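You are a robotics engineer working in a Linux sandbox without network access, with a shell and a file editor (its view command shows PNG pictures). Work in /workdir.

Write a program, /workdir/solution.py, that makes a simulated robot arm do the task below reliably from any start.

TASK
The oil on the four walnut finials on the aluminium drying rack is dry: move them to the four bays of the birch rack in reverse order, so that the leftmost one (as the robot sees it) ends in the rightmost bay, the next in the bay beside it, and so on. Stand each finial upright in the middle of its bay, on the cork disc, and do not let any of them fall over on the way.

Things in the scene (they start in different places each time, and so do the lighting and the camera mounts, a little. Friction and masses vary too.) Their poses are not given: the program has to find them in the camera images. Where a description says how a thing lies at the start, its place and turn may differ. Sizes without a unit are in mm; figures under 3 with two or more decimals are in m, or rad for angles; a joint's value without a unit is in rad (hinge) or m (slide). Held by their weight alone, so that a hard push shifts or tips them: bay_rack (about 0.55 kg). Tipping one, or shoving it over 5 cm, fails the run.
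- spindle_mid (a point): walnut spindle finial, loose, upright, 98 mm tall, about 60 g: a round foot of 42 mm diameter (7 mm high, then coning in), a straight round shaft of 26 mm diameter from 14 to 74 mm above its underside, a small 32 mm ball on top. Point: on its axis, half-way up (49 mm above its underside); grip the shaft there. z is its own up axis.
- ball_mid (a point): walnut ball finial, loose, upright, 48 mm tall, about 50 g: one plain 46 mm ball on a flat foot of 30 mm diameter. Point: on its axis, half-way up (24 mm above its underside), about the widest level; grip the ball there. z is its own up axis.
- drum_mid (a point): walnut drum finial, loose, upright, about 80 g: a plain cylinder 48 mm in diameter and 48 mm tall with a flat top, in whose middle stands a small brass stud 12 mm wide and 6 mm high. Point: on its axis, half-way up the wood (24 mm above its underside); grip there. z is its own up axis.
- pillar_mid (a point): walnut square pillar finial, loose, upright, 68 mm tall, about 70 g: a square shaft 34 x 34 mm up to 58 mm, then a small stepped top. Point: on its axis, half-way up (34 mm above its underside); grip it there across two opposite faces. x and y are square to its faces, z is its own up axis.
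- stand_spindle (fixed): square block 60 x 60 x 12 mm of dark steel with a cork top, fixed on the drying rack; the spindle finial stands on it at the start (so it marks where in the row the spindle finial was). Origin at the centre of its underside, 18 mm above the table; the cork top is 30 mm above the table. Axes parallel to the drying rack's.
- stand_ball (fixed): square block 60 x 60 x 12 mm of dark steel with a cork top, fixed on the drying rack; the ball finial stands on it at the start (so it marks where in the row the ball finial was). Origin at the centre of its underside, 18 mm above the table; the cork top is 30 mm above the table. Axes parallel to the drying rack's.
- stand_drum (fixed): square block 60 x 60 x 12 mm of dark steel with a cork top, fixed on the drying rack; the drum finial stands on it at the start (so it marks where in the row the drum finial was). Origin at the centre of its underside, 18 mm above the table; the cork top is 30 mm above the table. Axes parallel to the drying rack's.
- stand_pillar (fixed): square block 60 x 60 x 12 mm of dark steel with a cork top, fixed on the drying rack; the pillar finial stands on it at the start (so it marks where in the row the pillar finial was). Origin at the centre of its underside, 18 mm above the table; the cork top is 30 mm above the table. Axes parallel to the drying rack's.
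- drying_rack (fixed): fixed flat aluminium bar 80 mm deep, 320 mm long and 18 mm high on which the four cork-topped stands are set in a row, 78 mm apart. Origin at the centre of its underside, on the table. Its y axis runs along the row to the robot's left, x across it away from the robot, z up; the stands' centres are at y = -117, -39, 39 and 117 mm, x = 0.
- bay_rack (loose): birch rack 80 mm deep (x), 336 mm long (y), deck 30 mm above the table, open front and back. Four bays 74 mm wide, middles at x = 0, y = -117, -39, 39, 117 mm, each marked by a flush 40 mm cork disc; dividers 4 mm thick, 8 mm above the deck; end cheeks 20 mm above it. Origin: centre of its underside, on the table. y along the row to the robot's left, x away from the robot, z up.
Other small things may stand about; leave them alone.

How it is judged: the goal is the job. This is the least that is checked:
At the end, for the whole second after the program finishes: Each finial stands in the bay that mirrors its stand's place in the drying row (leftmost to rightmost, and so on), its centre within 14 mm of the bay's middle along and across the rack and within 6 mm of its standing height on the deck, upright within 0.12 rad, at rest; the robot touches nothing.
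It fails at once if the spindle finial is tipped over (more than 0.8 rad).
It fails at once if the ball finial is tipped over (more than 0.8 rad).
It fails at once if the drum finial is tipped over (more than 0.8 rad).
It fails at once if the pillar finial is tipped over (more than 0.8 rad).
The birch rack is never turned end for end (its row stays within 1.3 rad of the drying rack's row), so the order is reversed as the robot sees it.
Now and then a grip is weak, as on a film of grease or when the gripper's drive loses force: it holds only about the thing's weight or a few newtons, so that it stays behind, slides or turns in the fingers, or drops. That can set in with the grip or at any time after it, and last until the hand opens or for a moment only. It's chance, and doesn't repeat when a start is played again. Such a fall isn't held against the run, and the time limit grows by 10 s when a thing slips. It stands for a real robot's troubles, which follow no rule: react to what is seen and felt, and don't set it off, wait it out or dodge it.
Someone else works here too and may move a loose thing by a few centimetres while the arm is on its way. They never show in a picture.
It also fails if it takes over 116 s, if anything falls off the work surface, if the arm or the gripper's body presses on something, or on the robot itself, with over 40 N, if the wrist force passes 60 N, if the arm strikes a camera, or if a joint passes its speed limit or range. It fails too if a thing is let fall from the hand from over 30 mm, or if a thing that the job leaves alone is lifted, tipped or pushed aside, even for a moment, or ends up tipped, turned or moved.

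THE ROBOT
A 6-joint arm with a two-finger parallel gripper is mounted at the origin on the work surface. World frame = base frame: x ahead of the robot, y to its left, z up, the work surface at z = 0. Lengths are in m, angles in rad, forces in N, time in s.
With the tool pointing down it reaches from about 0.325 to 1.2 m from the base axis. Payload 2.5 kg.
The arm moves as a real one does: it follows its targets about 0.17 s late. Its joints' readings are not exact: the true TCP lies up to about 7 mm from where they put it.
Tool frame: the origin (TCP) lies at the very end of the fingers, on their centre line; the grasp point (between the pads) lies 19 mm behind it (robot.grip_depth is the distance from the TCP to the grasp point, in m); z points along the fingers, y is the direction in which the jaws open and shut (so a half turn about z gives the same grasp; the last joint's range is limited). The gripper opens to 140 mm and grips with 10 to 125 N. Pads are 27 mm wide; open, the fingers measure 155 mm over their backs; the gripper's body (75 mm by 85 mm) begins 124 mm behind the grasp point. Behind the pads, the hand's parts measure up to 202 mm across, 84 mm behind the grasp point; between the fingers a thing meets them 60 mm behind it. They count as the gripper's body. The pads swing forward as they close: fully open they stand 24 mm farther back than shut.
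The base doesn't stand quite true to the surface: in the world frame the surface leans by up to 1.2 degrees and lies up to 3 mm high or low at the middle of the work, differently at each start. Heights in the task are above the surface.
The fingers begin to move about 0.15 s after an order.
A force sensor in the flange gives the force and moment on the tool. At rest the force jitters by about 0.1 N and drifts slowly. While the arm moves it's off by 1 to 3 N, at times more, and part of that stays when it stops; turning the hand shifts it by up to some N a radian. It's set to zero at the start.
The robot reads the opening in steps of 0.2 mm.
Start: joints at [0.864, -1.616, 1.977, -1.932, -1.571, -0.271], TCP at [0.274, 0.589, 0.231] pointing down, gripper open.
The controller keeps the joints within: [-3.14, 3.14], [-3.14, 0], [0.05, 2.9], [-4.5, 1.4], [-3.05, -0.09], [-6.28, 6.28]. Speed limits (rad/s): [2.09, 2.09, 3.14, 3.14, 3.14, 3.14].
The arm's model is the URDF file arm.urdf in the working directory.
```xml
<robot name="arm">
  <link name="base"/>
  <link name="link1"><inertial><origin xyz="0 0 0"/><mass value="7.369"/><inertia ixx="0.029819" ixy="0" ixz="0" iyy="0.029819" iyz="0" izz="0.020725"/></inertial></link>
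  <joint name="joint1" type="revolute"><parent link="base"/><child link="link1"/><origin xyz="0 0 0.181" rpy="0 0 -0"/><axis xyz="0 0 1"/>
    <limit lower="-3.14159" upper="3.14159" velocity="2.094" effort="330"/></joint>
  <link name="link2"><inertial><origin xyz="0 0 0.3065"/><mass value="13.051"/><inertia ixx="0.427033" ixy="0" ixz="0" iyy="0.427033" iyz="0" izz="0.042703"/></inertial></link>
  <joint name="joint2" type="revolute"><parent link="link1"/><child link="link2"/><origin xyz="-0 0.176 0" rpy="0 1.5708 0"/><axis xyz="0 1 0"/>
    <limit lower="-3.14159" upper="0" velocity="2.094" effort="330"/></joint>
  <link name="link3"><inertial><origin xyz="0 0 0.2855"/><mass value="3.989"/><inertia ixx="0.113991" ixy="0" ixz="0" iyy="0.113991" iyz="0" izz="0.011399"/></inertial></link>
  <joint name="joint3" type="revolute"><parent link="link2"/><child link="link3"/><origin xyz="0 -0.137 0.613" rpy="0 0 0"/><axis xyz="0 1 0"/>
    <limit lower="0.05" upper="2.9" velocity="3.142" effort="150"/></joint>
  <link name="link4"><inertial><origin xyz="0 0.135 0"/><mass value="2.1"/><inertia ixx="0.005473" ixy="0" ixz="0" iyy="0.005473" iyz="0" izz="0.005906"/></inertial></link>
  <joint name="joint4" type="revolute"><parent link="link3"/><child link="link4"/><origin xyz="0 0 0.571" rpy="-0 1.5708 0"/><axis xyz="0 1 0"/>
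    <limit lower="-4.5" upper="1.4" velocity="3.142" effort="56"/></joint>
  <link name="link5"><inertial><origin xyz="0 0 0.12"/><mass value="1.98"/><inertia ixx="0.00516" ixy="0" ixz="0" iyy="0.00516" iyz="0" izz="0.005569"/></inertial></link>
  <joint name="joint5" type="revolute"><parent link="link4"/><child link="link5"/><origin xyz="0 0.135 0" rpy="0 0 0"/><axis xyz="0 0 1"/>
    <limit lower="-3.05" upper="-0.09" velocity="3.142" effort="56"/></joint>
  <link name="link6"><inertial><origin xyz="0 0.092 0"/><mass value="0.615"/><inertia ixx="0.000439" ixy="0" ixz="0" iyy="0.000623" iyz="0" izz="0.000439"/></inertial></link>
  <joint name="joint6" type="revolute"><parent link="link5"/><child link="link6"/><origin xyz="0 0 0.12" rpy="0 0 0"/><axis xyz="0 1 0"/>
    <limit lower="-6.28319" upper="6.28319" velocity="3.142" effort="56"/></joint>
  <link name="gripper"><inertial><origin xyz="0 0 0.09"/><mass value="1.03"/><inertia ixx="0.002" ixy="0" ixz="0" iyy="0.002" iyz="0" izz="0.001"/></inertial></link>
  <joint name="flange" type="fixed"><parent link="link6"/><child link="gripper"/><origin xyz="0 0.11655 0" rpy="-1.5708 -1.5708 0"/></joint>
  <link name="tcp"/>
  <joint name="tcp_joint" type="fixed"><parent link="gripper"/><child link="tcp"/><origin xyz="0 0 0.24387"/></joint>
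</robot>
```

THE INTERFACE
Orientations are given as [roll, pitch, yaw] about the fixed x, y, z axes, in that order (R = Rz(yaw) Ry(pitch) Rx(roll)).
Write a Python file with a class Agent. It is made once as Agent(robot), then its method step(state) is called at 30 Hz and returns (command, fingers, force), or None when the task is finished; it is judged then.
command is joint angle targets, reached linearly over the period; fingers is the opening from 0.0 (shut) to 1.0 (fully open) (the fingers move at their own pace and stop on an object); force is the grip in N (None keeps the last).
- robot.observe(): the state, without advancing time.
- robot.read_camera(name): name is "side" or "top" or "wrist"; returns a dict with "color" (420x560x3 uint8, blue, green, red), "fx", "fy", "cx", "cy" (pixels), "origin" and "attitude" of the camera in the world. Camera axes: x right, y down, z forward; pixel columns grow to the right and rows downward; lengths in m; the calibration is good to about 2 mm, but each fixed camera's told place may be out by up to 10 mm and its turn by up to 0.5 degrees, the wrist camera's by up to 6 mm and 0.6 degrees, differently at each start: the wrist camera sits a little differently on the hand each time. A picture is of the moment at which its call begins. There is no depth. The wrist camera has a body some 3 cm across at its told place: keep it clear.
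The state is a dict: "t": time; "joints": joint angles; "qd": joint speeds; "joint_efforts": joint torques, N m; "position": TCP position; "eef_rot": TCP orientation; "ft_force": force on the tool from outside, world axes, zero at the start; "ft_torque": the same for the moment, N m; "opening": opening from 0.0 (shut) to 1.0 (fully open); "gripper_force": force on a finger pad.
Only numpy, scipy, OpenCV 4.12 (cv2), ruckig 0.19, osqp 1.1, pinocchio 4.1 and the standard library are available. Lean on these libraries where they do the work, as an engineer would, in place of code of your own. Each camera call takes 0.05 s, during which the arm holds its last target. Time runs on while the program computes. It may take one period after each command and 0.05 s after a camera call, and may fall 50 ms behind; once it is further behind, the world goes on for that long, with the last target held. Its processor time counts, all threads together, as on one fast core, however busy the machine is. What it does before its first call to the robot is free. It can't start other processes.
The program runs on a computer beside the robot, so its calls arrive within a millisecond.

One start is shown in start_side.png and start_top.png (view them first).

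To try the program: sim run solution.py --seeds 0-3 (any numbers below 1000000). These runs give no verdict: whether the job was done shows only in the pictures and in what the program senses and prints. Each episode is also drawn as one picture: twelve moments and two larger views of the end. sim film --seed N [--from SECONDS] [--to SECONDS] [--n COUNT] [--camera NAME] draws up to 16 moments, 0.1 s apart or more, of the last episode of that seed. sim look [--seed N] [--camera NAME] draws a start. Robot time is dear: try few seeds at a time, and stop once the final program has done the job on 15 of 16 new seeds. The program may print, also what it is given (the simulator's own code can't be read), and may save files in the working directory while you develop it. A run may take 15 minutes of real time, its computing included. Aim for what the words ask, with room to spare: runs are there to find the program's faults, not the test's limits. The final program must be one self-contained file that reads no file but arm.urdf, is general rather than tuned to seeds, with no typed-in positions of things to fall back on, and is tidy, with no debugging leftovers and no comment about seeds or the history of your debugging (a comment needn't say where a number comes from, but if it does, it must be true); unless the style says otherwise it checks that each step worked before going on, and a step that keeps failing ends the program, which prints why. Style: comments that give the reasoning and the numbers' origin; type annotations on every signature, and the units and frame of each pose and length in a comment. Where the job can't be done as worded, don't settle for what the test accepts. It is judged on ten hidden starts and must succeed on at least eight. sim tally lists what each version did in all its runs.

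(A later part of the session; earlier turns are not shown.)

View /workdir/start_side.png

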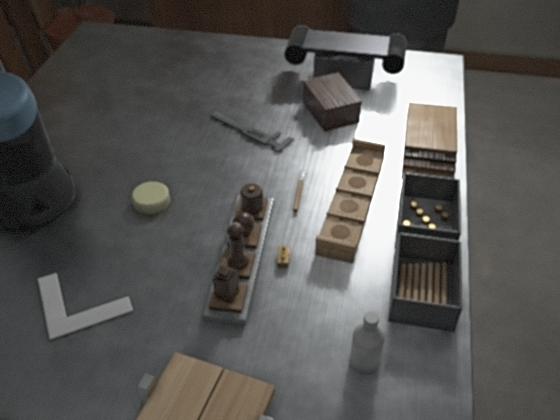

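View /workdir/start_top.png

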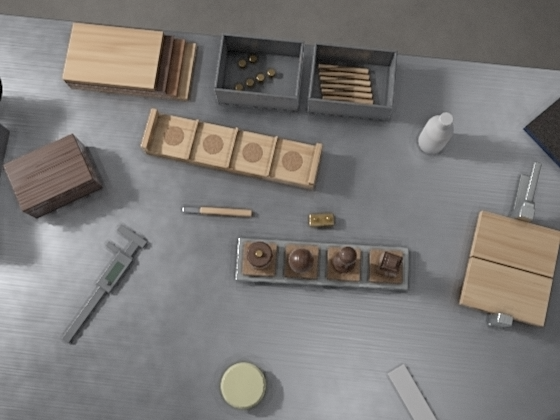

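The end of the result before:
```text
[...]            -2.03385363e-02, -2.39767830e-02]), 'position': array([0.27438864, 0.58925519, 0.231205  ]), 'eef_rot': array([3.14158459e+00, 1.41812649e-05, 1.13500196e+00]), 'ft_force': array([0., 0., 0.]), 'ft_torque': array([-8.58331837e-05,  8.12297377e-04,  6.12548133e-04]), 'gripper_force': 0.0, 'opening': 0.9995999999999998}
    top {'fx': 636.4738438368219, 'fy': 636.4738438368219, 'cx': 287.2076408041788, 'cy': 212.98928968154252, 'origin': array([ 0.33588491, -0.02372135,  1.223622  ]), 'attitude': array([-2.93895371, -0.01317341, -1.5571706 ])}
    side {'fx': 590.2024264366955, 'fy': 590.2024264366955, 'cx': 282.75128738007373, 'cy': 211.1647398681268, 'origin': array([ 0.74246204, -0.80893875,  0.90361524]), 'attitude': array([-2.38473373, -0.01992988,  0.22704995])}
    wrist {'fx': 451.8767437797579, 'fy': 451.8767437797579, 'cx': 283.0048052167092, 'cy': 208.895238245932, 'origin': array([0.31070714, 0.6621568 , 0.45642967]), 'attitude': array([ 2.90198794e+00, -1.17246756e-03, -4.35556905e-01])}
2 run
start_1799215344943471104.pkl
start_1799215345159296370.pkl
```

```bash
cd /workdir; cat > dev/base.py <<'E'
import numpy as np, cv2, pinocchio as pin, ruckig
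from scipy.spatial.transform import Rotation as Rot
cv2.setNumThreads(1)
ROW=np.array([-.117,-.039,.039,.117])
def rpy(a): return Rot.from_euler('xyz',a).as_matrix()
def proj(c,P):
    q=(P-c['origin'])@rpy(c['attitude'])
    return np.stack([c['fx']*q[...,0]/q[...,2]+c['cx'],c['fy']*q[...,1]/q[...,2]+c['cy']],-1)
def ortho(c,z,x0,x1,y0,y1,res):
    X,Y=np.meshgrid(np.arange(x0,x1,res),np.arange(y0,y1,res),indexing='ij')
    uv=proj(c,np.stack([X,Y,X*0+z],-1)).astype(np.float32)
    return cv2.remap(cv2.GaussianBlur(c['color'],(0,0),0.8),uv[...,0],uv[...,1],cv2.INTER_LINEAR)
def coarse(c):
    res=.004;x0,y0=.2,-.6
    im=ortho(c,.03,x0,1.0,y0,.6,res).astype(np.float32)
    ch=(im[...,2]-im[...,0])/(im.sum(-1)+30)
    wood=np.clip((ch-np.median(ch)-.02)/.05,0,1)
    g=np.arange(-48,49)*res
    X,Y=np.meshgrid(g,g,indexing='ij')
    out={}
    for yaw in np.arange(-.8,.81,.04):
        x=X*np.cos(yaw)+Y*np.sin(yaw);y=-X*np.sin(yaw)+Y*np.cos(yaw)
        d=np.abs(y[...,None]-ROW).min(-1)
        for n,ins,ou in (('bay',(abs(x)<.04)&(abs(y)<.168),(abs(x)<.056)&(abs(y)<.184)),('dry',(abs(x)<.03)&(d<.03),(abs(x)<.046)&(abs(y)<.165))):
            ring=ou&~ins
            k=(ins/ins.sum()-ring/ring.sum()).astype(np.float32)
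            s=cv2.filter2D(wood,-1,k,borderType=cv2.BORDER_CONSTANT)
            i,j=np.unravel_index(s.argmax(),s.shape)
            if n not in out or s[i,j]>out[n][0]: out[n]=(s[i,j],x0+i*res,y0+j*res,yaw)
    return out,wood
class Arm:
    def __init__(s):
        s.m=pin.buildModelFromUrdf('arm.urdf');s.d=s.m.createData();s.f=s.m.getFrameId('tcp')
    def ik(s,p,R,q):
        q=q.copy()
        for _ in range(30):
            J=pin.computeFrameJacobian(s.m,s.d,q,s.f,pin.LOCAL_WORLD_ALIGNED)
            pin.framesForwardKinematics(s.m,s.d,q);T=s.d.oMf[s.f]
            e=np.r_[p-T.translation,pin.log3(R@T.rotation.T)]
            if np.linalg.norm(e)<1e-6:break
            q+=np.linalg.solve(J,e)
        return q
E
cat > dev/t1.py <<'E'
import sys,glob,pickle,time;sys.path.insert(0,'dev')
from base import *
ds=[pickle.load(open(f,'rb')) for f in sorted(glob.glob('data/start*'))]
c=ds[0]['top'];W=[]
for i in range(1,7):
    c['color']=cv2.imread(f'pics/look_{i}.png');t=time.time();o,w=coarse(c);print({k:np.round(v,3) for k,v in o.items()},time.time()-t);W.append(w)
cv2.imwrite('pics/m.png',np.vstack([np.hstack(W[:3]),np.hstack(W[3:])])*255)
for d in ds:
    R=rpy(d['st']['eef_rot']);print((d['wrist']['origin']-d['st']['position'])@R, Rot.from_matrix(R.T@rpy(d['wrist']['attitude'])).as_euler('xyz'))
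E
python3 dev/t1.py
```

View /workdir/pics/m.png

```text
{'bay': array([ 0.772,  0.464, -0.02 ,  0.04 ]), 'dry': array([ 0.812,  0.612, -0.084,  0.16 ])} 1.4205660820007324
{'bay': array([ 0.628,  0.684, -0.024, -0.12 ]), 'dry': array([ 0.853,  0.552, -0.088, -0.12 ])} 1.305915117263794
{'bay': array([ 0.833,  0.448, -0.024, -0.08 ]), 'dry': array([0.812, 0.724, 0.004, 0.   ])} 1.065911054611206
{'bay': array([ 0.708,  0.664, -0.164, -0.16 ]), 'dry': array([ 0.838,  0.512, -0.112, -0.2  ])} 1.0819926261901855
{'bay': array([ 0.739,  0.468, -0.068, -0.08 ]), 'dry': array([ 0.821,  0.584, -0.1  , -0.04 ])} 1.01676607131958
{'bay': array([0.596, 0.528, 0.044, 0.   ]), 'dry': array([ 0.861,  0.528,  0.06 , -0.04 ])} 0.9787487983703613
[ 0.08141582  0.0021518  -0.22522581] [-2.39590525e-01  1.16440439e-03  1.57055888e+00]
[ 0.08140884  0.00214831 -0.22522402] [-2.39608309e-01  1.17064589e-03  1.57055403e+00]
[ WARN:0@9.923] global loadsave.cpp:1063 imwrite_ Unsupported depth image for selected encoder is fallbacked to CV_8U.
```

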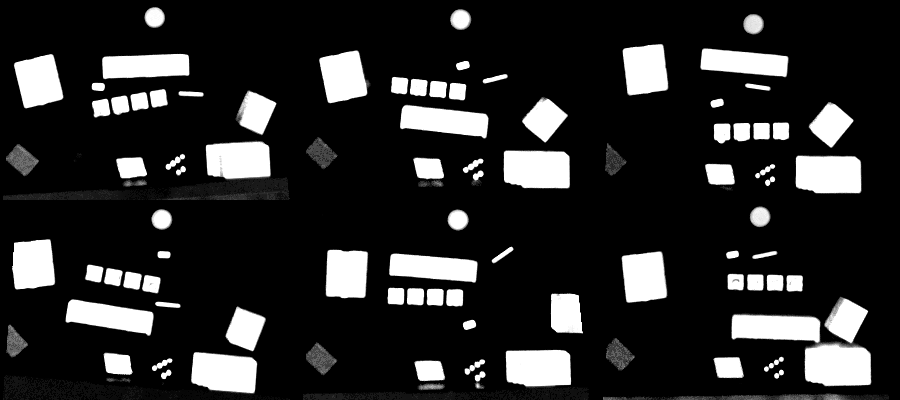

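```bash
cd /workdir; cat dev/base.py > dev/collect.py; cat >> dev/collect.py <<'E'
import pickle,time
def down(yaw): return rpy([np.pi,0,yaw])
class Agent:
    def __init__(s,robot):
        s.r=robot;s.arm=Arm();s.g=s.run();s.log=[];s.f=1.
    def step(s,st):
        s.st=st
        return next(s.g,None)
    def snap(s,tag,cams=('wrist',)):
        d={'tag':tag,'st':s.r.observe()}
        for n in cams:d[n]=s.r.read_camera(n)
        s.log.append(d);return d
    def move(s,p,yaw,wait=12):
        a=s.pose;b=np.r_[p,yaw];T=max(.6,np.linalg.norm((b-a)[:3])/.3+.4,abs(b[3]-a[3])/1.)
        n=int(T*30)
        for i in range(1,n+1+wait):
            u=min(1,i/n);u=u**3*(10-15*u+6*u*u);x=a+(b-a)*u
            s.q=s.arm.ik(x[:3],down(x[3]),s.q);yield s.q,s.f,30
        s.pose=b
    def run(s):
        s.q=s.st['joints'].copy();s.pose=np.r_[s.st['position'],s.st['eef_rot'][2]]
        d=s.snap('start',('top','side','wrist'));o,_=coarse(d['top']);print(o)
        s.log[0]['coarse']=o
        _,x,y,yaw=o['dry'];ey=np.array([-np.sin(yaw),np.cos(yaw),0]);c=np.array([x,y,0]);Y=yaw+np.pi/2
        yield from s.move(c+[0,0,.28]-ey*.0,Y);s.snap('dry_hi')
        s.f=.55
        for k in (3,2,1,0):
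            yield from s.move(c+[0,0,.16]+ey*ROW[k],Y);s.snap(f'dry{k}',('wrist','top','side'))
        _,x,y,yaw=o['bay'];ey=np.array([-np.sin(yaw),np.cos(yaw),0]);c=np.array([x,y,0]);Y=yaw+np.pi/2
        yield from s.move(c+[0,0,.28],Y);s.snap('bay_hi')
        for k,f in ((0,.35),(3,0.)):
            s.f=f
            yield from s.move(c+[0,0,.13]+ey*ROW[k],Y);s.snap(f'bay{k}',('wrist','top','side'))
        yield from s.move(c+[0,0,.05]+ey*ROW[3],Y);s.snap('low')
        f0=s.st['ft_force'].copy();tr=[]
        while s.pose[2]>.01:
            s.pose[2]-=.008/30;s.q=s.arm.ik(s.pose[:3],down(Y),s.q);yield s.q,s.f,30
            df=s.st['ft_force']-f0;tr.append((s.pose[2],s.st['position'][2],df[2]))
            if df[2]>4:break
        s.snap('touch')
        print(np.round(tr[-6:],4))
        yield from s.move(s.pose[:3]+[0,0,.05],Y,0)
        pickle.dump(s.log,open(f'data/c_{time.time_ns()}.pkl','wb'))
E
sim run dev/collect.py --seeds 1-1;sim run dev/collect.py --seeds 2-2;sim run dev/collect.py --seeds 6-6
cat > dev/show.py <<'E'
import sys,glob,pickle,cv2,numpy as np
L=pickle.load(open(sorted(glob.glob('data/c_*'))[int(sys.argv[1])],'rb'))
ims=[d['wrist']['color'] for d in L][:9]
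cv2.imwrite(f'pics/m{sys.argv[1]}.png',np.vstack([np.hstack(ims[i:i+3]) for i in (0,3,6)]))
E
for i in 0 1 2; do python3 dev/show.py $i; done
```

View /workdir/pics/m0.png

View /workdir/pics/m2.png

```text
seed 1: ran (19.3 s, 0.65 s of it while the program computed)
  peaks (forces smoothed over 0.04 s; joint_speed as a share of its limit): {'wrist_N': 21.74, 'joint_speed': 0.47}
  printed:
    {'bay': (np.float32(0.794193), np.float64(0.452), np.float64(0.008000000000000007), np.float64(-0.03999999999999937)), 'dry': (np.float32(0.8333922), np.float64(0.5960000000000001), np.float64(-0.06399999999999995), np.float64(0.12000000000000077))}
    [[ 0.0345  0.0358  0.2586]
     [ 0.0343  0.0355  0.2483]
     [ 0.034   0.0353 -0.0929]
     [ 0.0337  0.035  -0.0644]
     [ 0.0335  0.0347  0.2244]
     [ 0.0332  0.0345  9.1768]]
seed 1 drawn, picture: /workdir/pics/film_3_1.png
1 run
seed 2: ran (19.02 s, 0.54 s of it while the program computed)
  peaks (forces smoothed over 0.04 s; joint_speed as a share of its limit): {'wrist_N': 17.04, 'joint_speed': 0.49}; upsets: ['bay_rack was moved 19 mm at 5.7 s']
  printed:
    {'bay': (np.float32(0.6280071), np.float64(0.6839999999999999), np.float64(-0.02399999999999991), np.float64(-0.11999999999999944)), 'dry': (np.float32(0.8528101), np.float64(0.552), np.float64(-0.08799999999999997), np.float64(-0.11999999999999944))}
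    [[ 0.0359  0.0371 -0.1143]
     [ 0.0356  0.0369 -0.0807]
     [ 0.0353  0.0366  0.2103]
     [ 0.0351  0.0363  0.7998]
     [ 0.0348  0.0361  1.1901]
     [ 0.0345  0.0359  8.5712]]
seed 2 drawn, picture: /workdir/pics/film_4_2.png
1 run
seed 6: ran (18.66 s, 0.57 s of it while the program computed)
  peaks (forces smoothed over 0.04 s; joint_speed as a share of its limit): {'wrist_N': 15.8, 'joint_speed': 0.46}
  printed:
    {'bay': (np.float32(0.6486819), np.float64(0.704), np.float64(0.09200000000000008), np.float64(-0.03999999999999937)), 'dry': (np.float32(0.85883117), np.float64(0.524), np.float64(0.052000000000000046), np.float64(-0.03999999999999937))}
    [[ 0.0356  0.0369  0.1888]
     [ 0.0353  0.0366 -0.1793]
     [ 0.0351  0.0364 -0.1264]
     [ 0.0348  0.0361 -0.4837]
     [ 0.0345  0.0358 -0.8693]
     [ 0.0343  0.0356  7.2494]]
seed 6 drawn, picture: /workdir/pics/film_5_6.png
1 run
```

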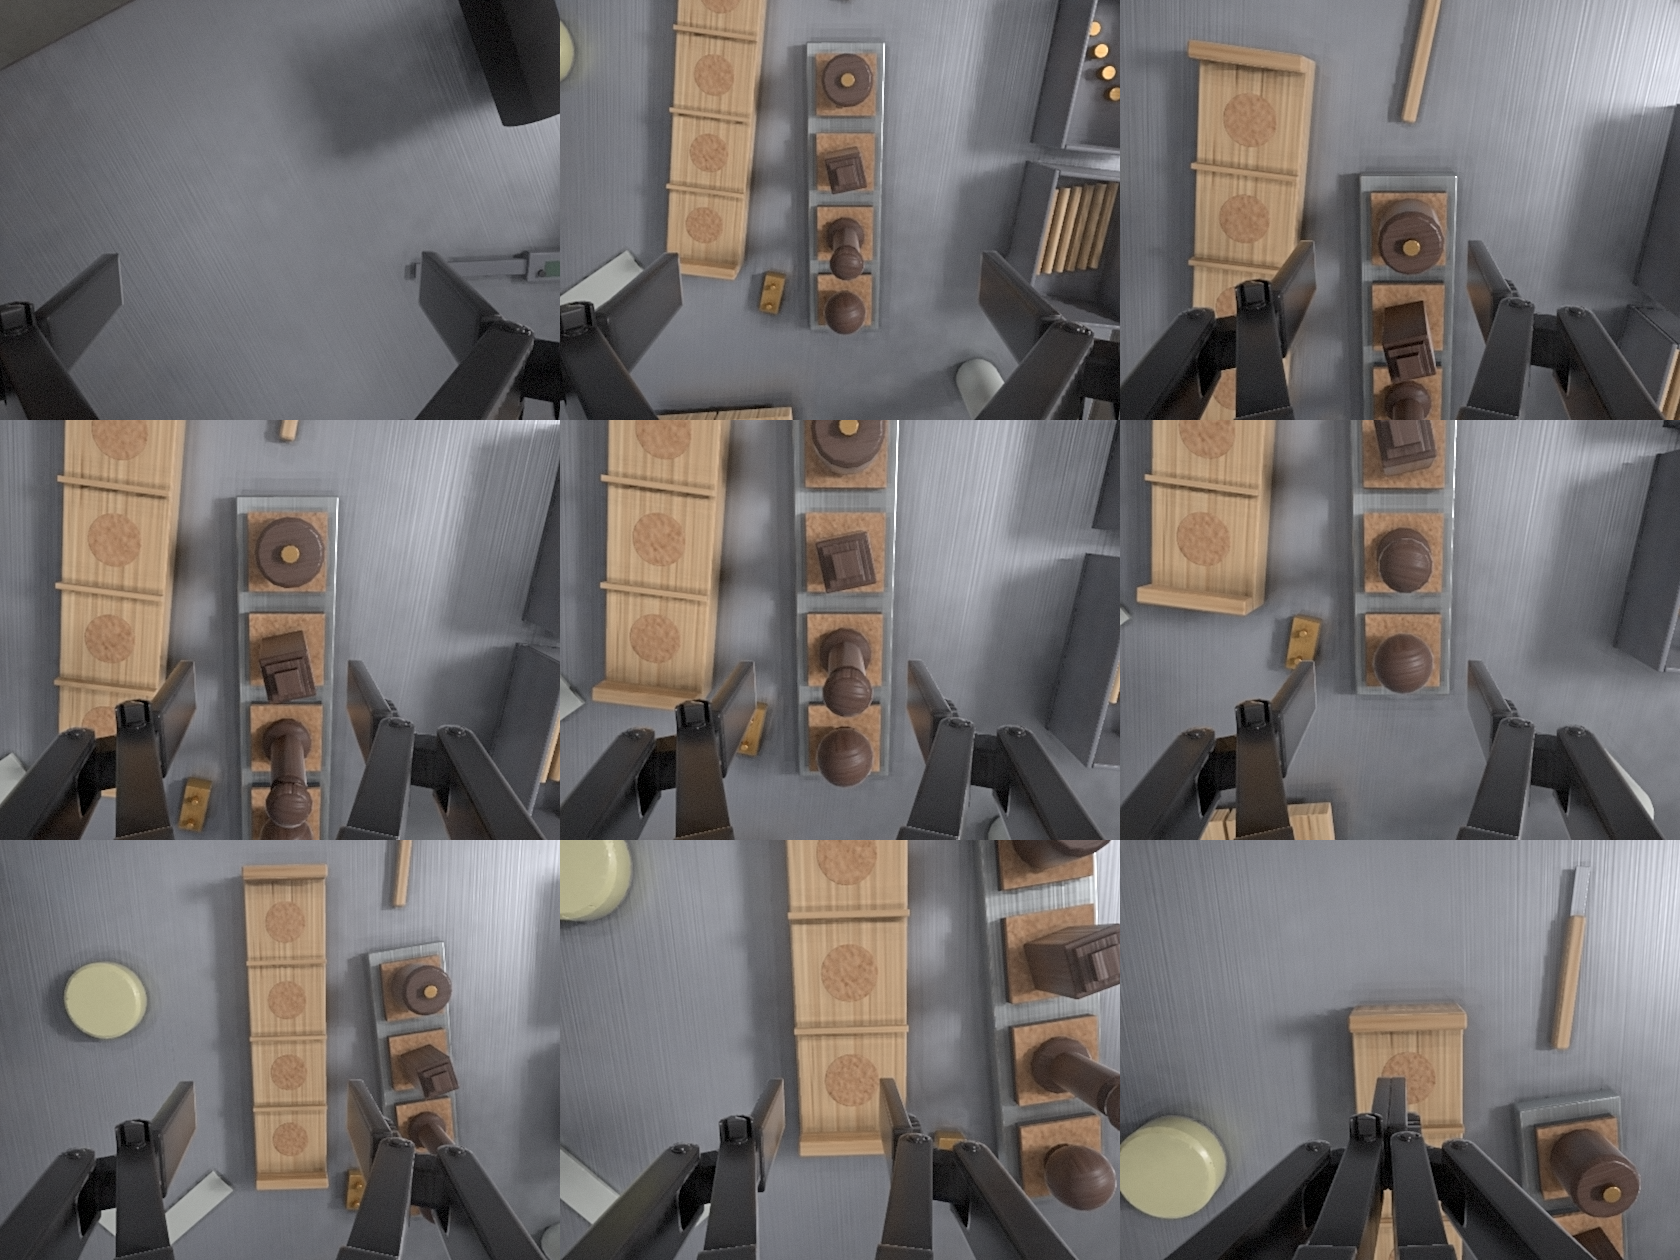

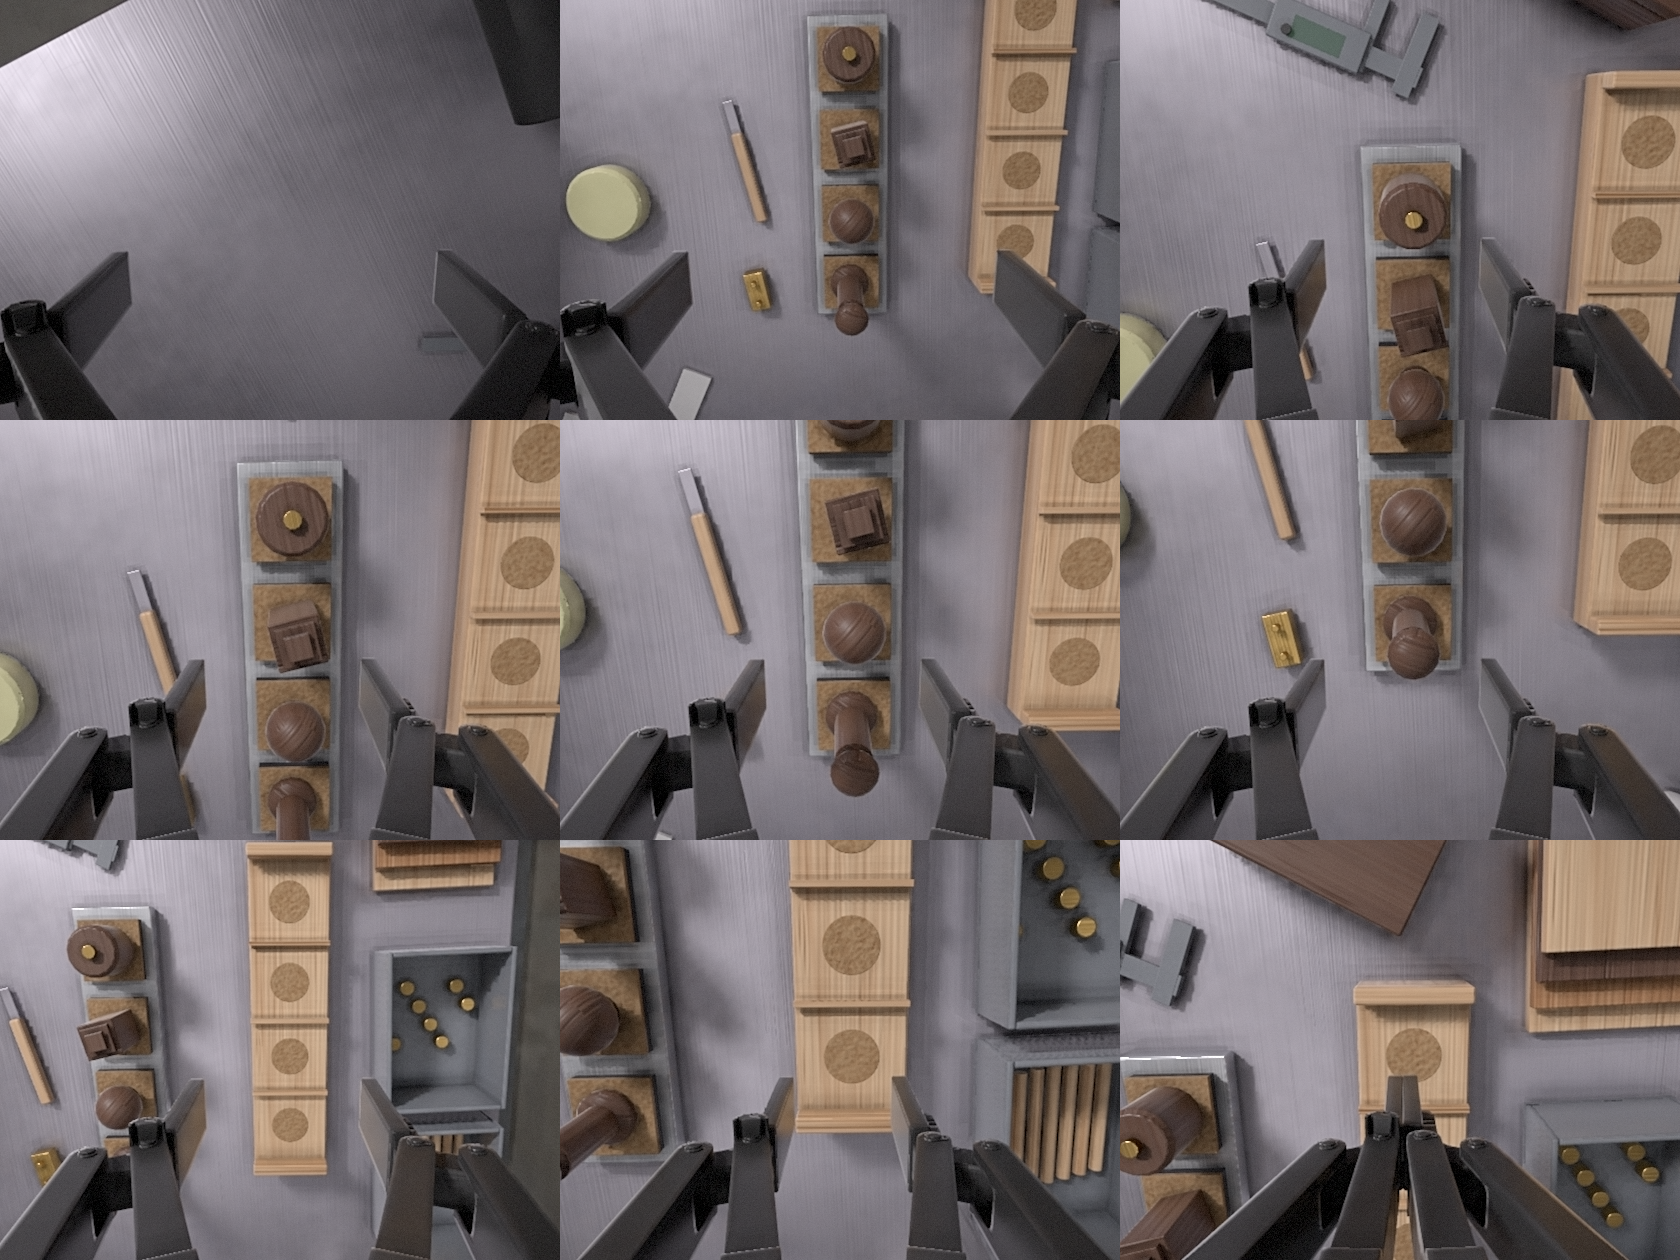

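```bash
cd /workdir; cat > dev/t2.py <<'E'
import sys,glob,pickle;sys.path.insert(0,'dev')
from base import *
Ls=[pickle.load(open(f,'rb')) for f in sorted(glob.glob('data/c_*'))]
rows=[]
for L in Ls:
    r=[]
    for i in (3,6):
        im=cv2.GaussianBlur(L[i]['wrist']['color'].astype(np.float32),(0,0),.8)[:,160:400]+3
        lg=np.log(im)
        r+= [im,cv2.cvtColor((lg[...,2]-lg[...,0])*250+30,8),cv2.cvtColor((lg[...,1]-lg[...,0])*400+40,8),cv2.cvtColor((lg[...,2]-lg[...,1])*500+30,8)]
    rows.append(np.hstack(r))
cv2.imwrite('pics/m.png',np.clip(np.vstack(rows),0,255).astype(np.uint8))
rows=[]
for L in Ls:
    r=[]
    for i in (0,6):
        im=L[i]['wrist']['color']
        x=(40,400) if i==0 else (110,330)
        for xx in x: r.append(cv2.resize(im[225:345,xx:xx+110],None,fx=4,fy=4,interpolation=cv2.INTER_CUBIC))
    rows.append(np.hstack(r))
    print([round(d['st']['opening'],3) for d in L])
cv2.imwrite('pics/m1.png',np.clip(np.vstack(rows)*1.5,0,255).astype(np.uint8))
E
python3 dev/t2.py
```

View /workdir/pics/m.png

View /workdir/pics/m1.png

```text
[1.0, 1.0, 0.549, 0.549, 0.549, 0.549, 0.549, 0.35, 0.0, 0.0, 0.0]
[1.0, 1.0, 0.549, 0.549, 0.549, 0.549, 0.549, 0.35, 0.0, 0.0, -0.0]
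[1.0, 1.0, 0.549, 0.549, 0.549, 0.549, 0.549, 0.35, 0.0, 0.0, 0.0]
```

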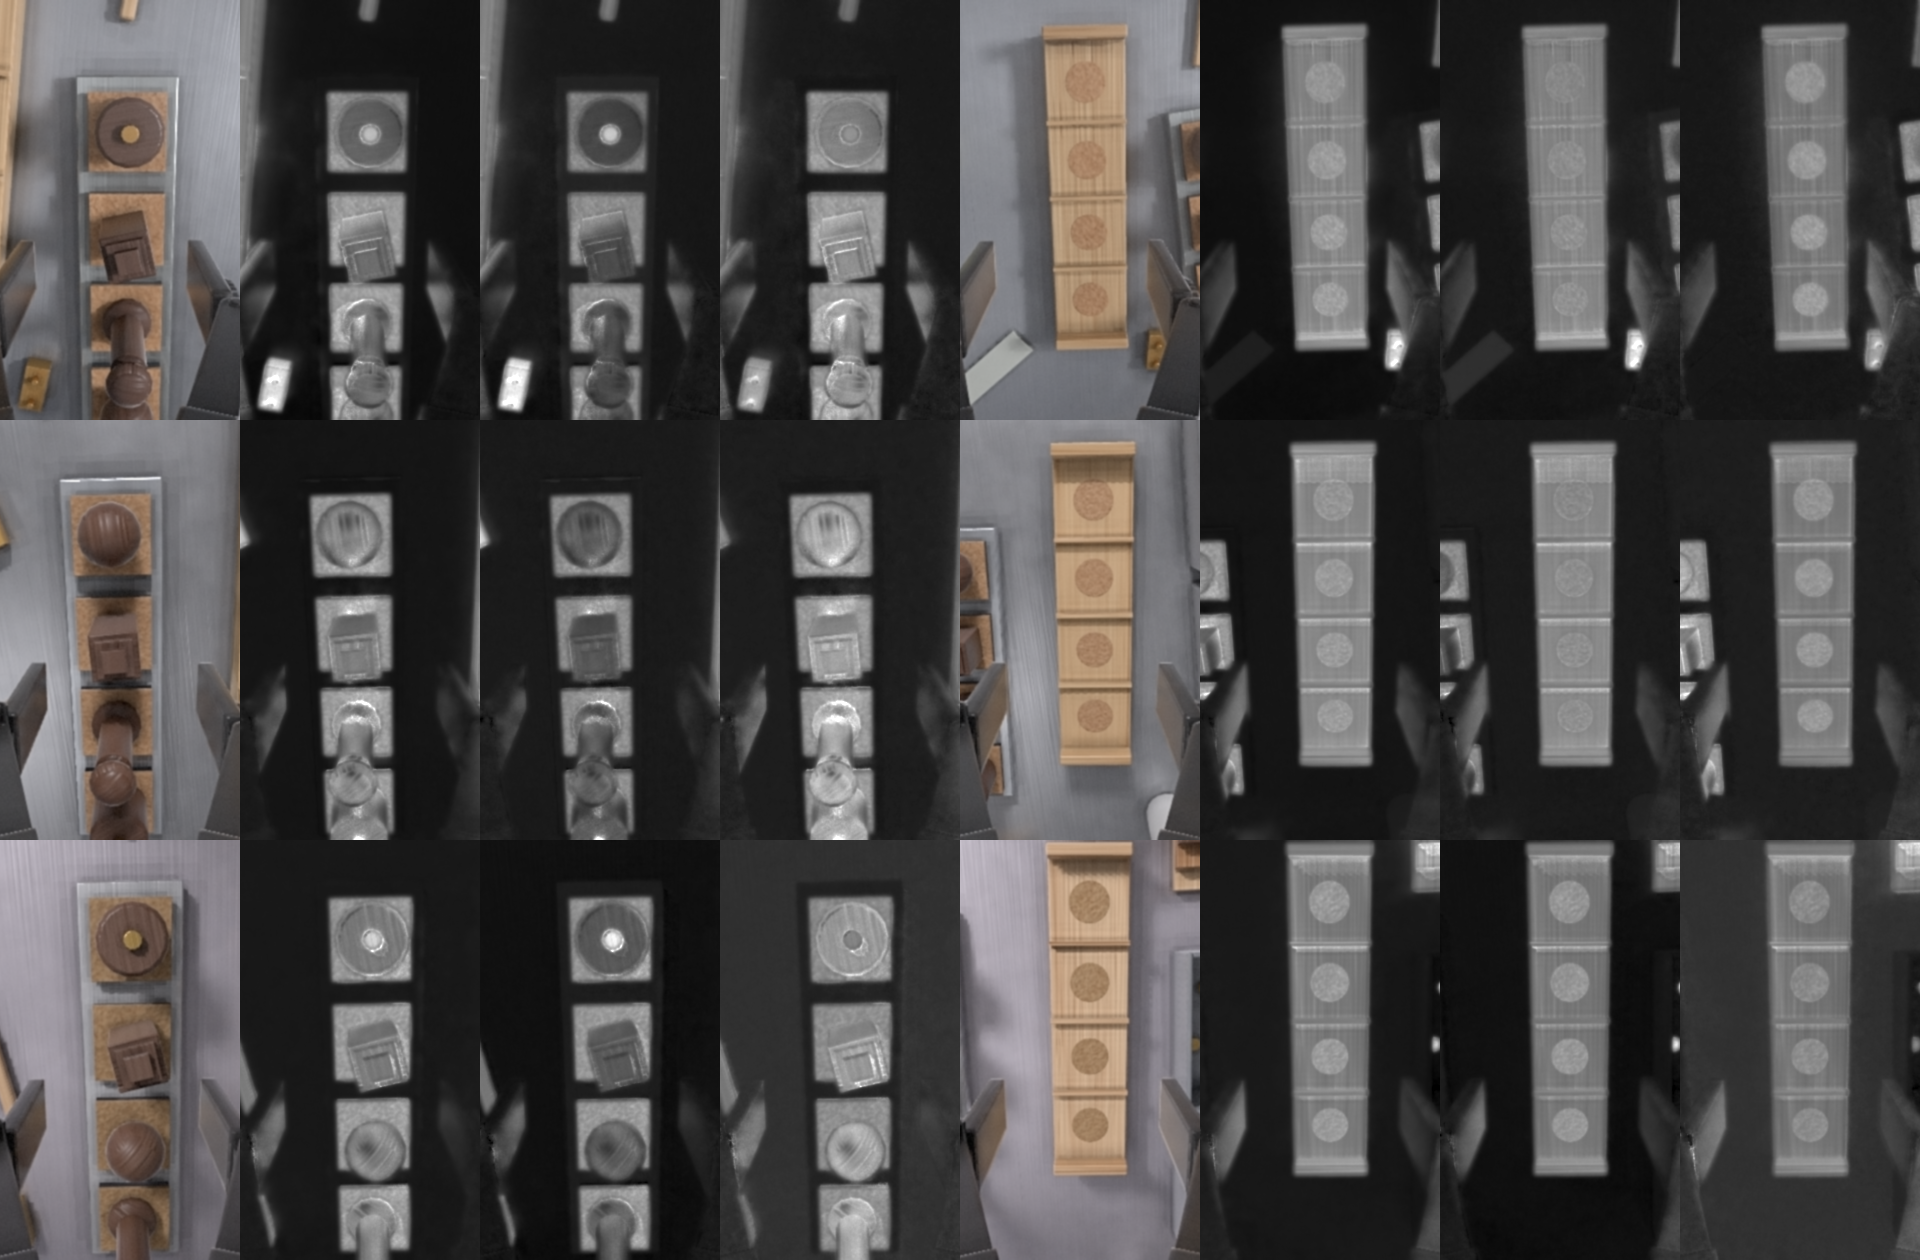

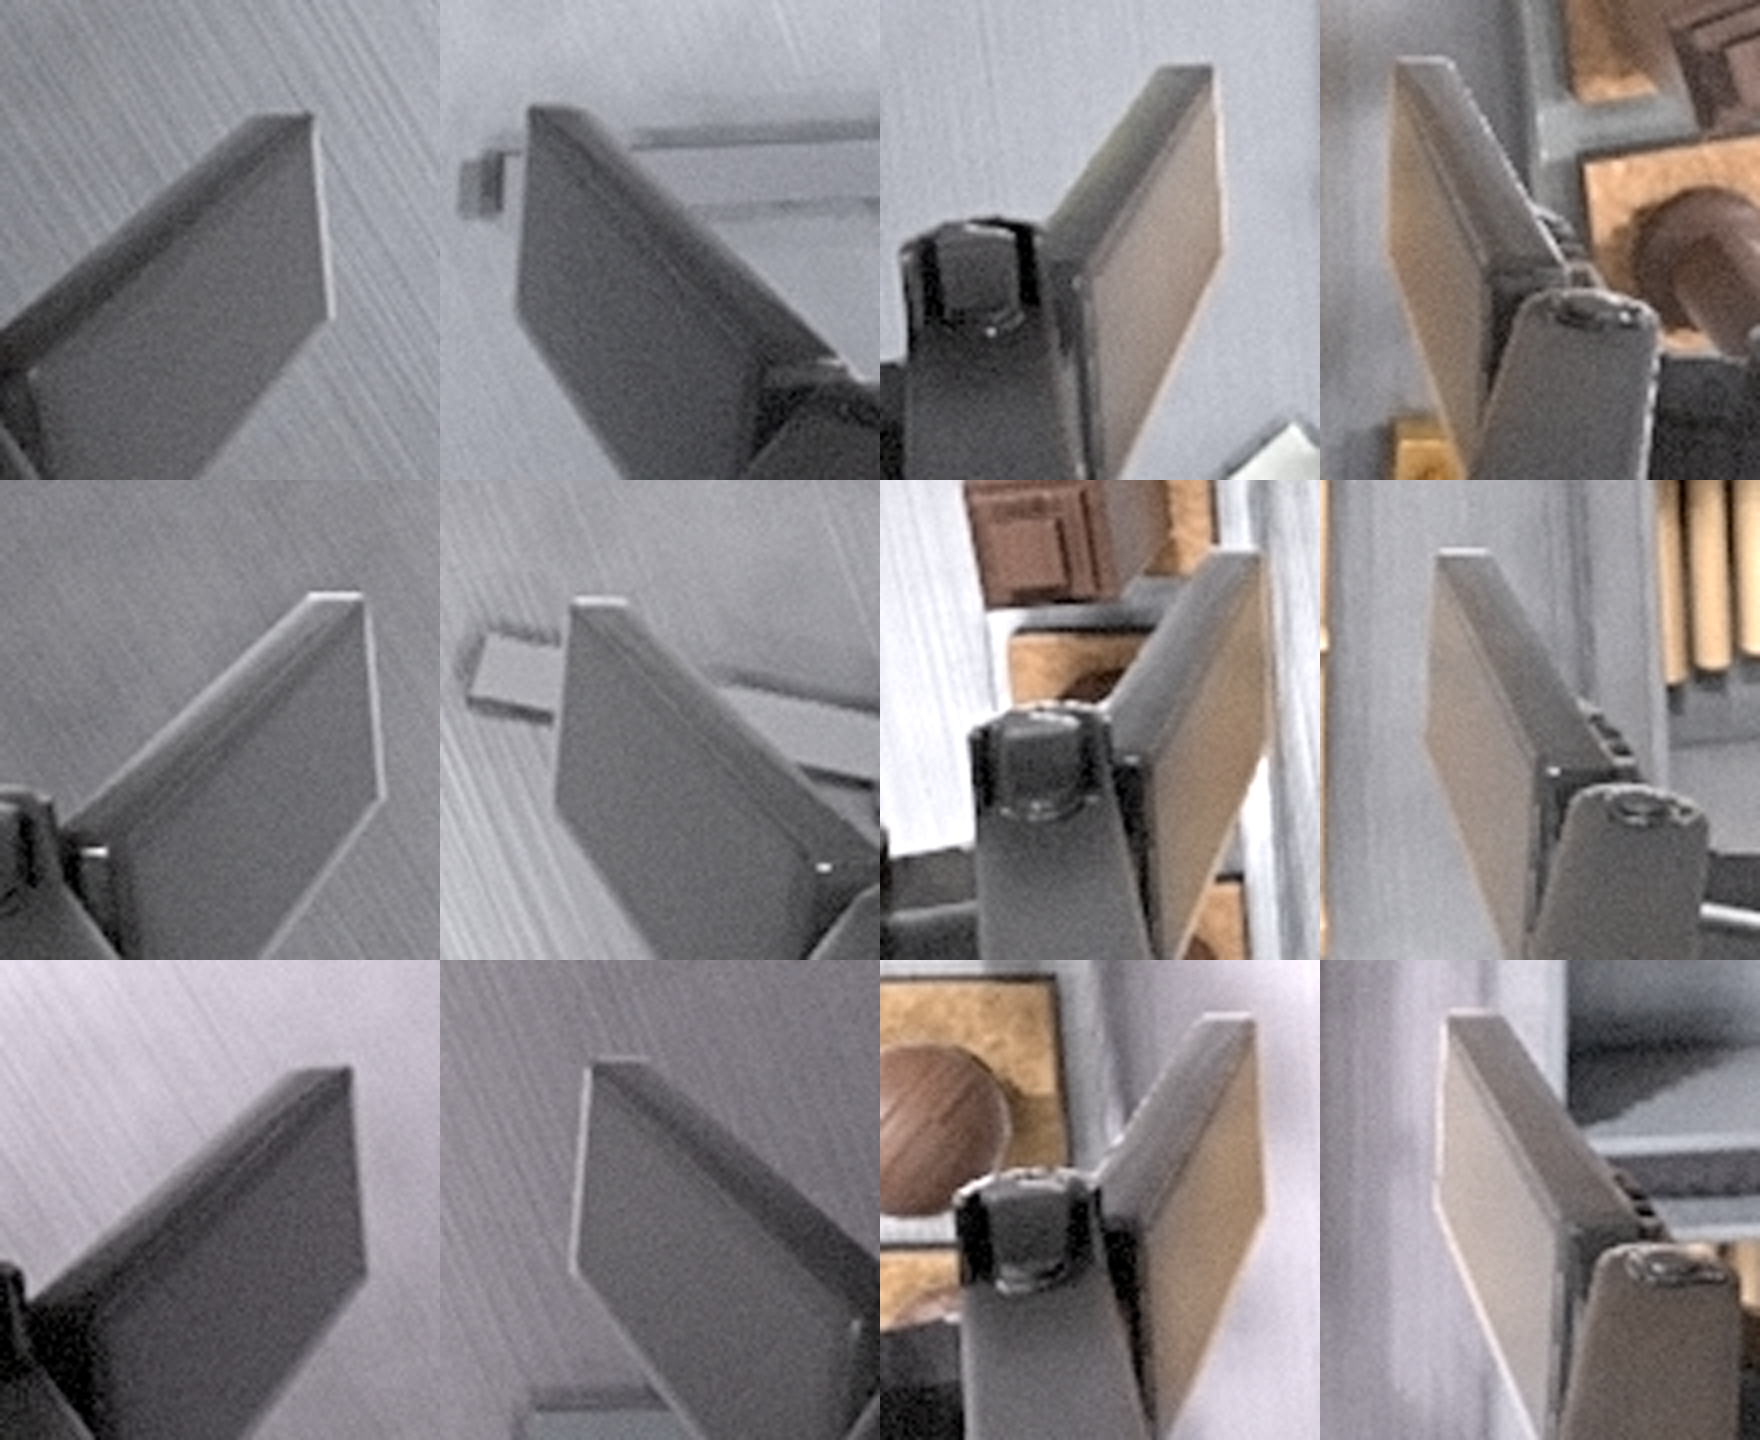

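```bash
cd /workdir; cat > dev/t3.py <<'E'
import sys,glob,pickle;sys.path.insert(0,'dev')
from base import *
Ls=[pickle.load(open(f,'rb')) for f in sorted(glob.glob('data/c_*'))]
rows=[]
for L in Ls:
    r=[]
    for i,sl in ((1,slice(160,400)),(4,slice(160,400)),(7,slice(320,560))):
        im=cv2.GaussianBlur(L[i]['wrist']['color'].astype(np.float32),(0,0),.9)+4
        lg=np.log(im);rg=lg[...,2]-lg[...,1];gb=lg[...,1]-lg[...,0];rb=rg+gb
        m=rb<np.percentile(rb,55);rg=rg-np.median(rg[m]);gb=gb-np.median(gb[m]);rb=rg+gb
        hue=(rg-gb)/np.maximum(rb,.15)
        wal=np.clip((rb-.1)/.15,0,1)*np.clip((hue+.02)/.24,0,1)
        r+= [im[:,sl],cv2.cvtColor(hue*250+128,8)[:,sl],cv2.cvtColor(wal*255,8)[:,sl]]
    rows.append(np.hstack(r))
cv2.imwrite('pics/m.png',np.clip(np.vstack(rows),0,255).astype(np.uint8))
E
python3 dev/t3.py
```

View /workdir/pics/m.png

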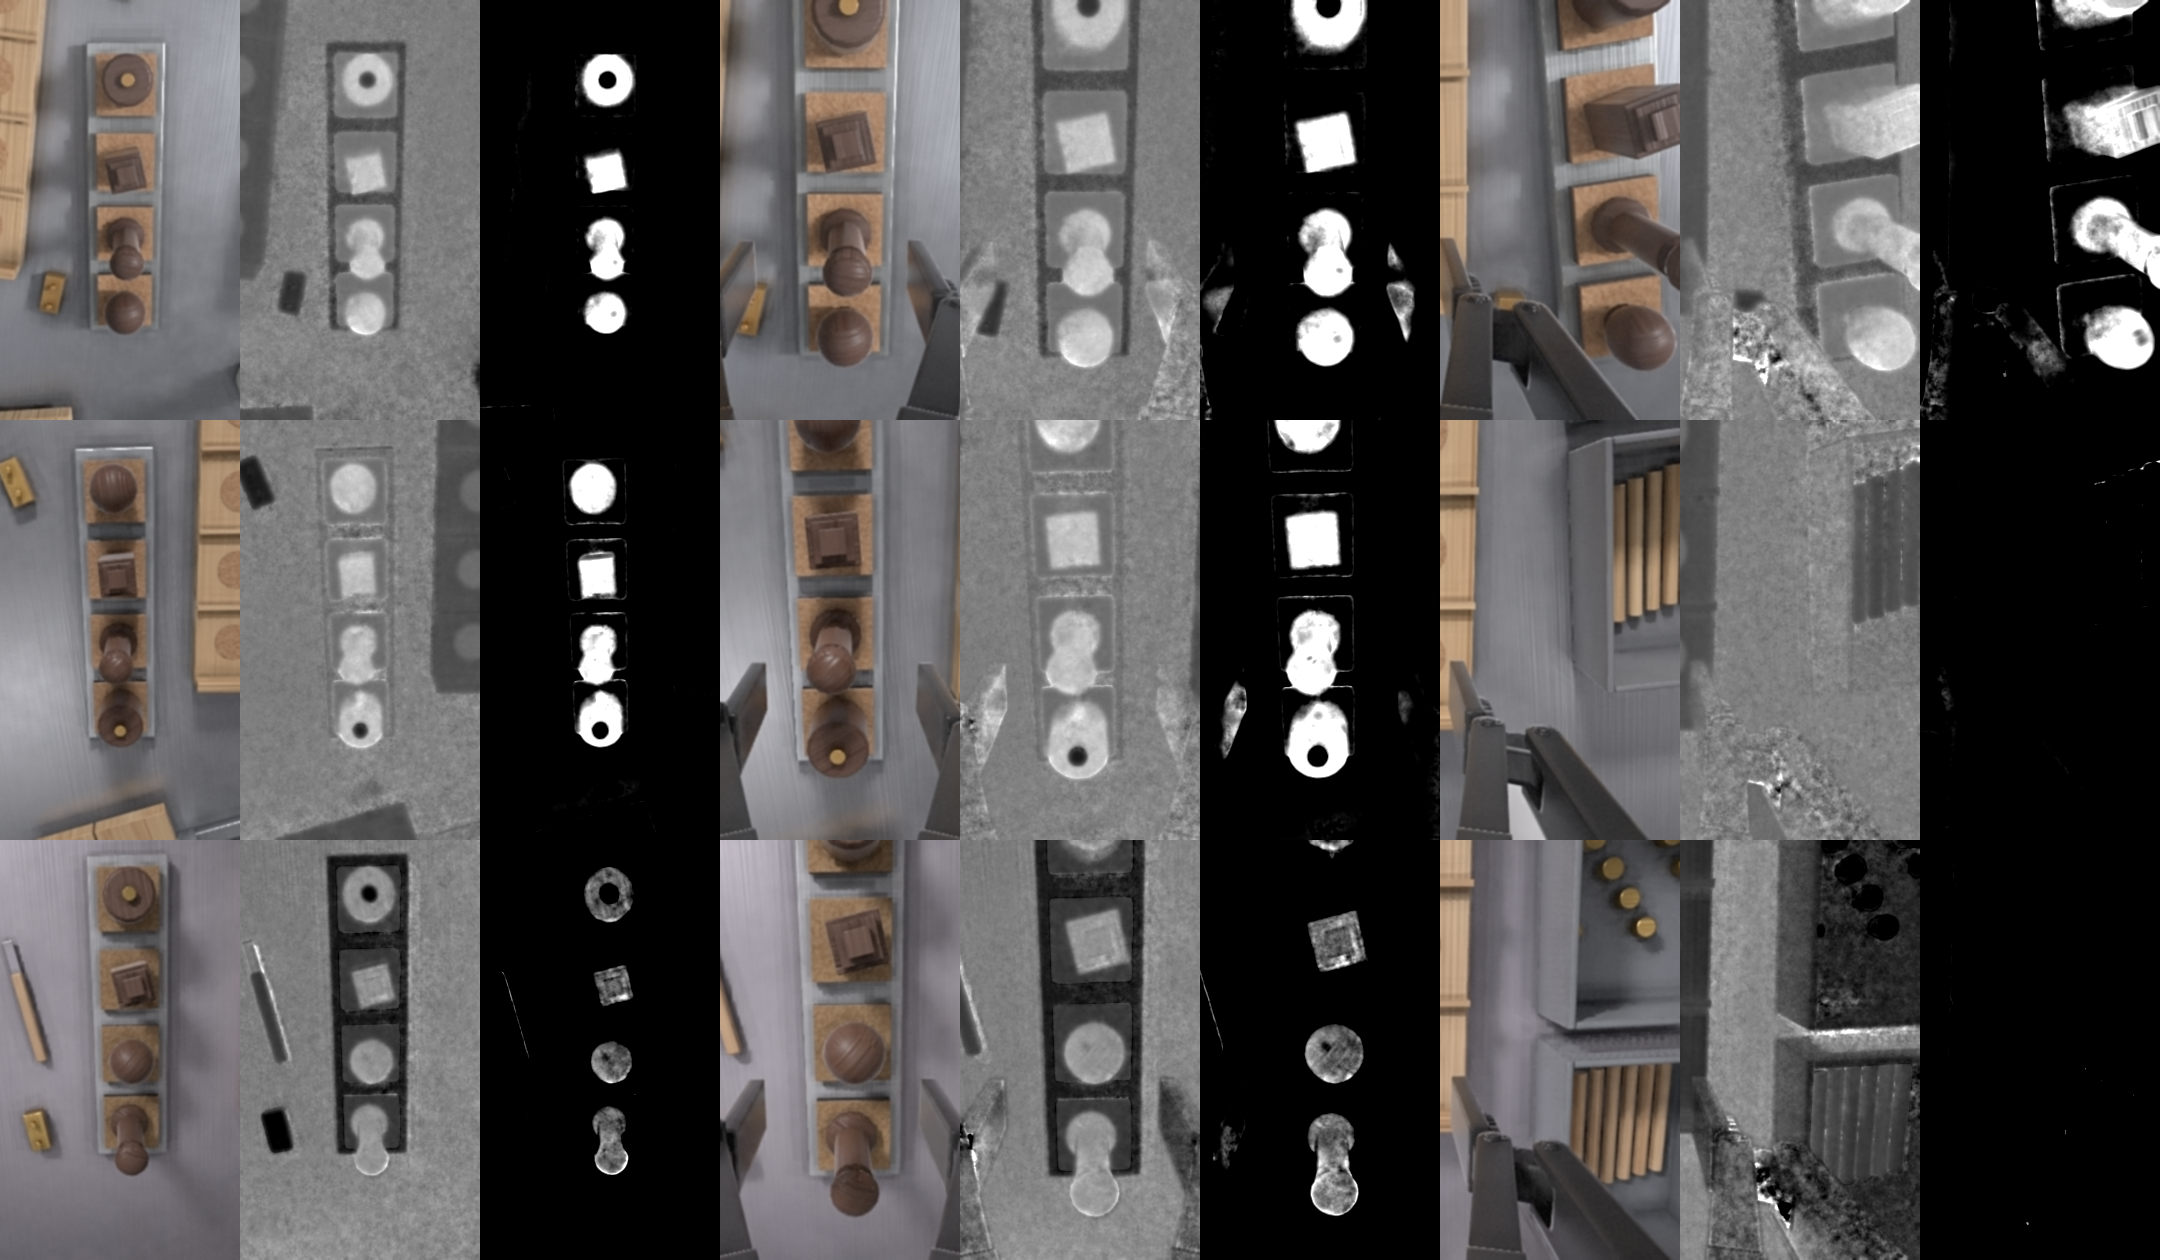

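```bash
cd /workdir; cat > dev/t3.py <<'E'
import sys,glob,pickle;sys.path.insert(0,'dev')
from base import *
Ls=[pickle.load(open(f,'rb')) for f in sorted(glob.glob('data/c_*'))]
ims=[L[4]['wrist']['color'] for L in Ls]+[cv2.imread(f'pics/look_{i}.png')[100:330,180:450] for i in range(1,7)]
out=[]
for im in ims:
    im=cv2.GaussianBlur(im.astype(np.float32),(0,0),.9)+4
    lg=np.log(im);rg=lg[...,2]-lg[...,1];gb=lg[...,1]-lg[...,0]
    H=np.histogram2d(rg.ravel(),gb.ravel(),bins=200,range=[[-.2,.8],[-.2,.8]])[0]
    o=cv2.resize(cv2.applyColorMap(np.clip(np.log1p(H)*50,0,255).astype(np.uint8),cv2.COLORMAP_INFERNO),(400,400))
    for k in range(0,400,40):o[k]=np.maximum(o[k],70);o[:,k]=np.maximum(o[:,k],70)
    cv2.line(o,(0,0),(400,400),(0,255,0))
    out.append(o)
cv2.imwrite('pics/m.png',np.vstack([np.hstack(out[i:i+3]) for i in (0,3,6)]))
E
python3 dev/t3.py
```

View /workdir/pics/m.png

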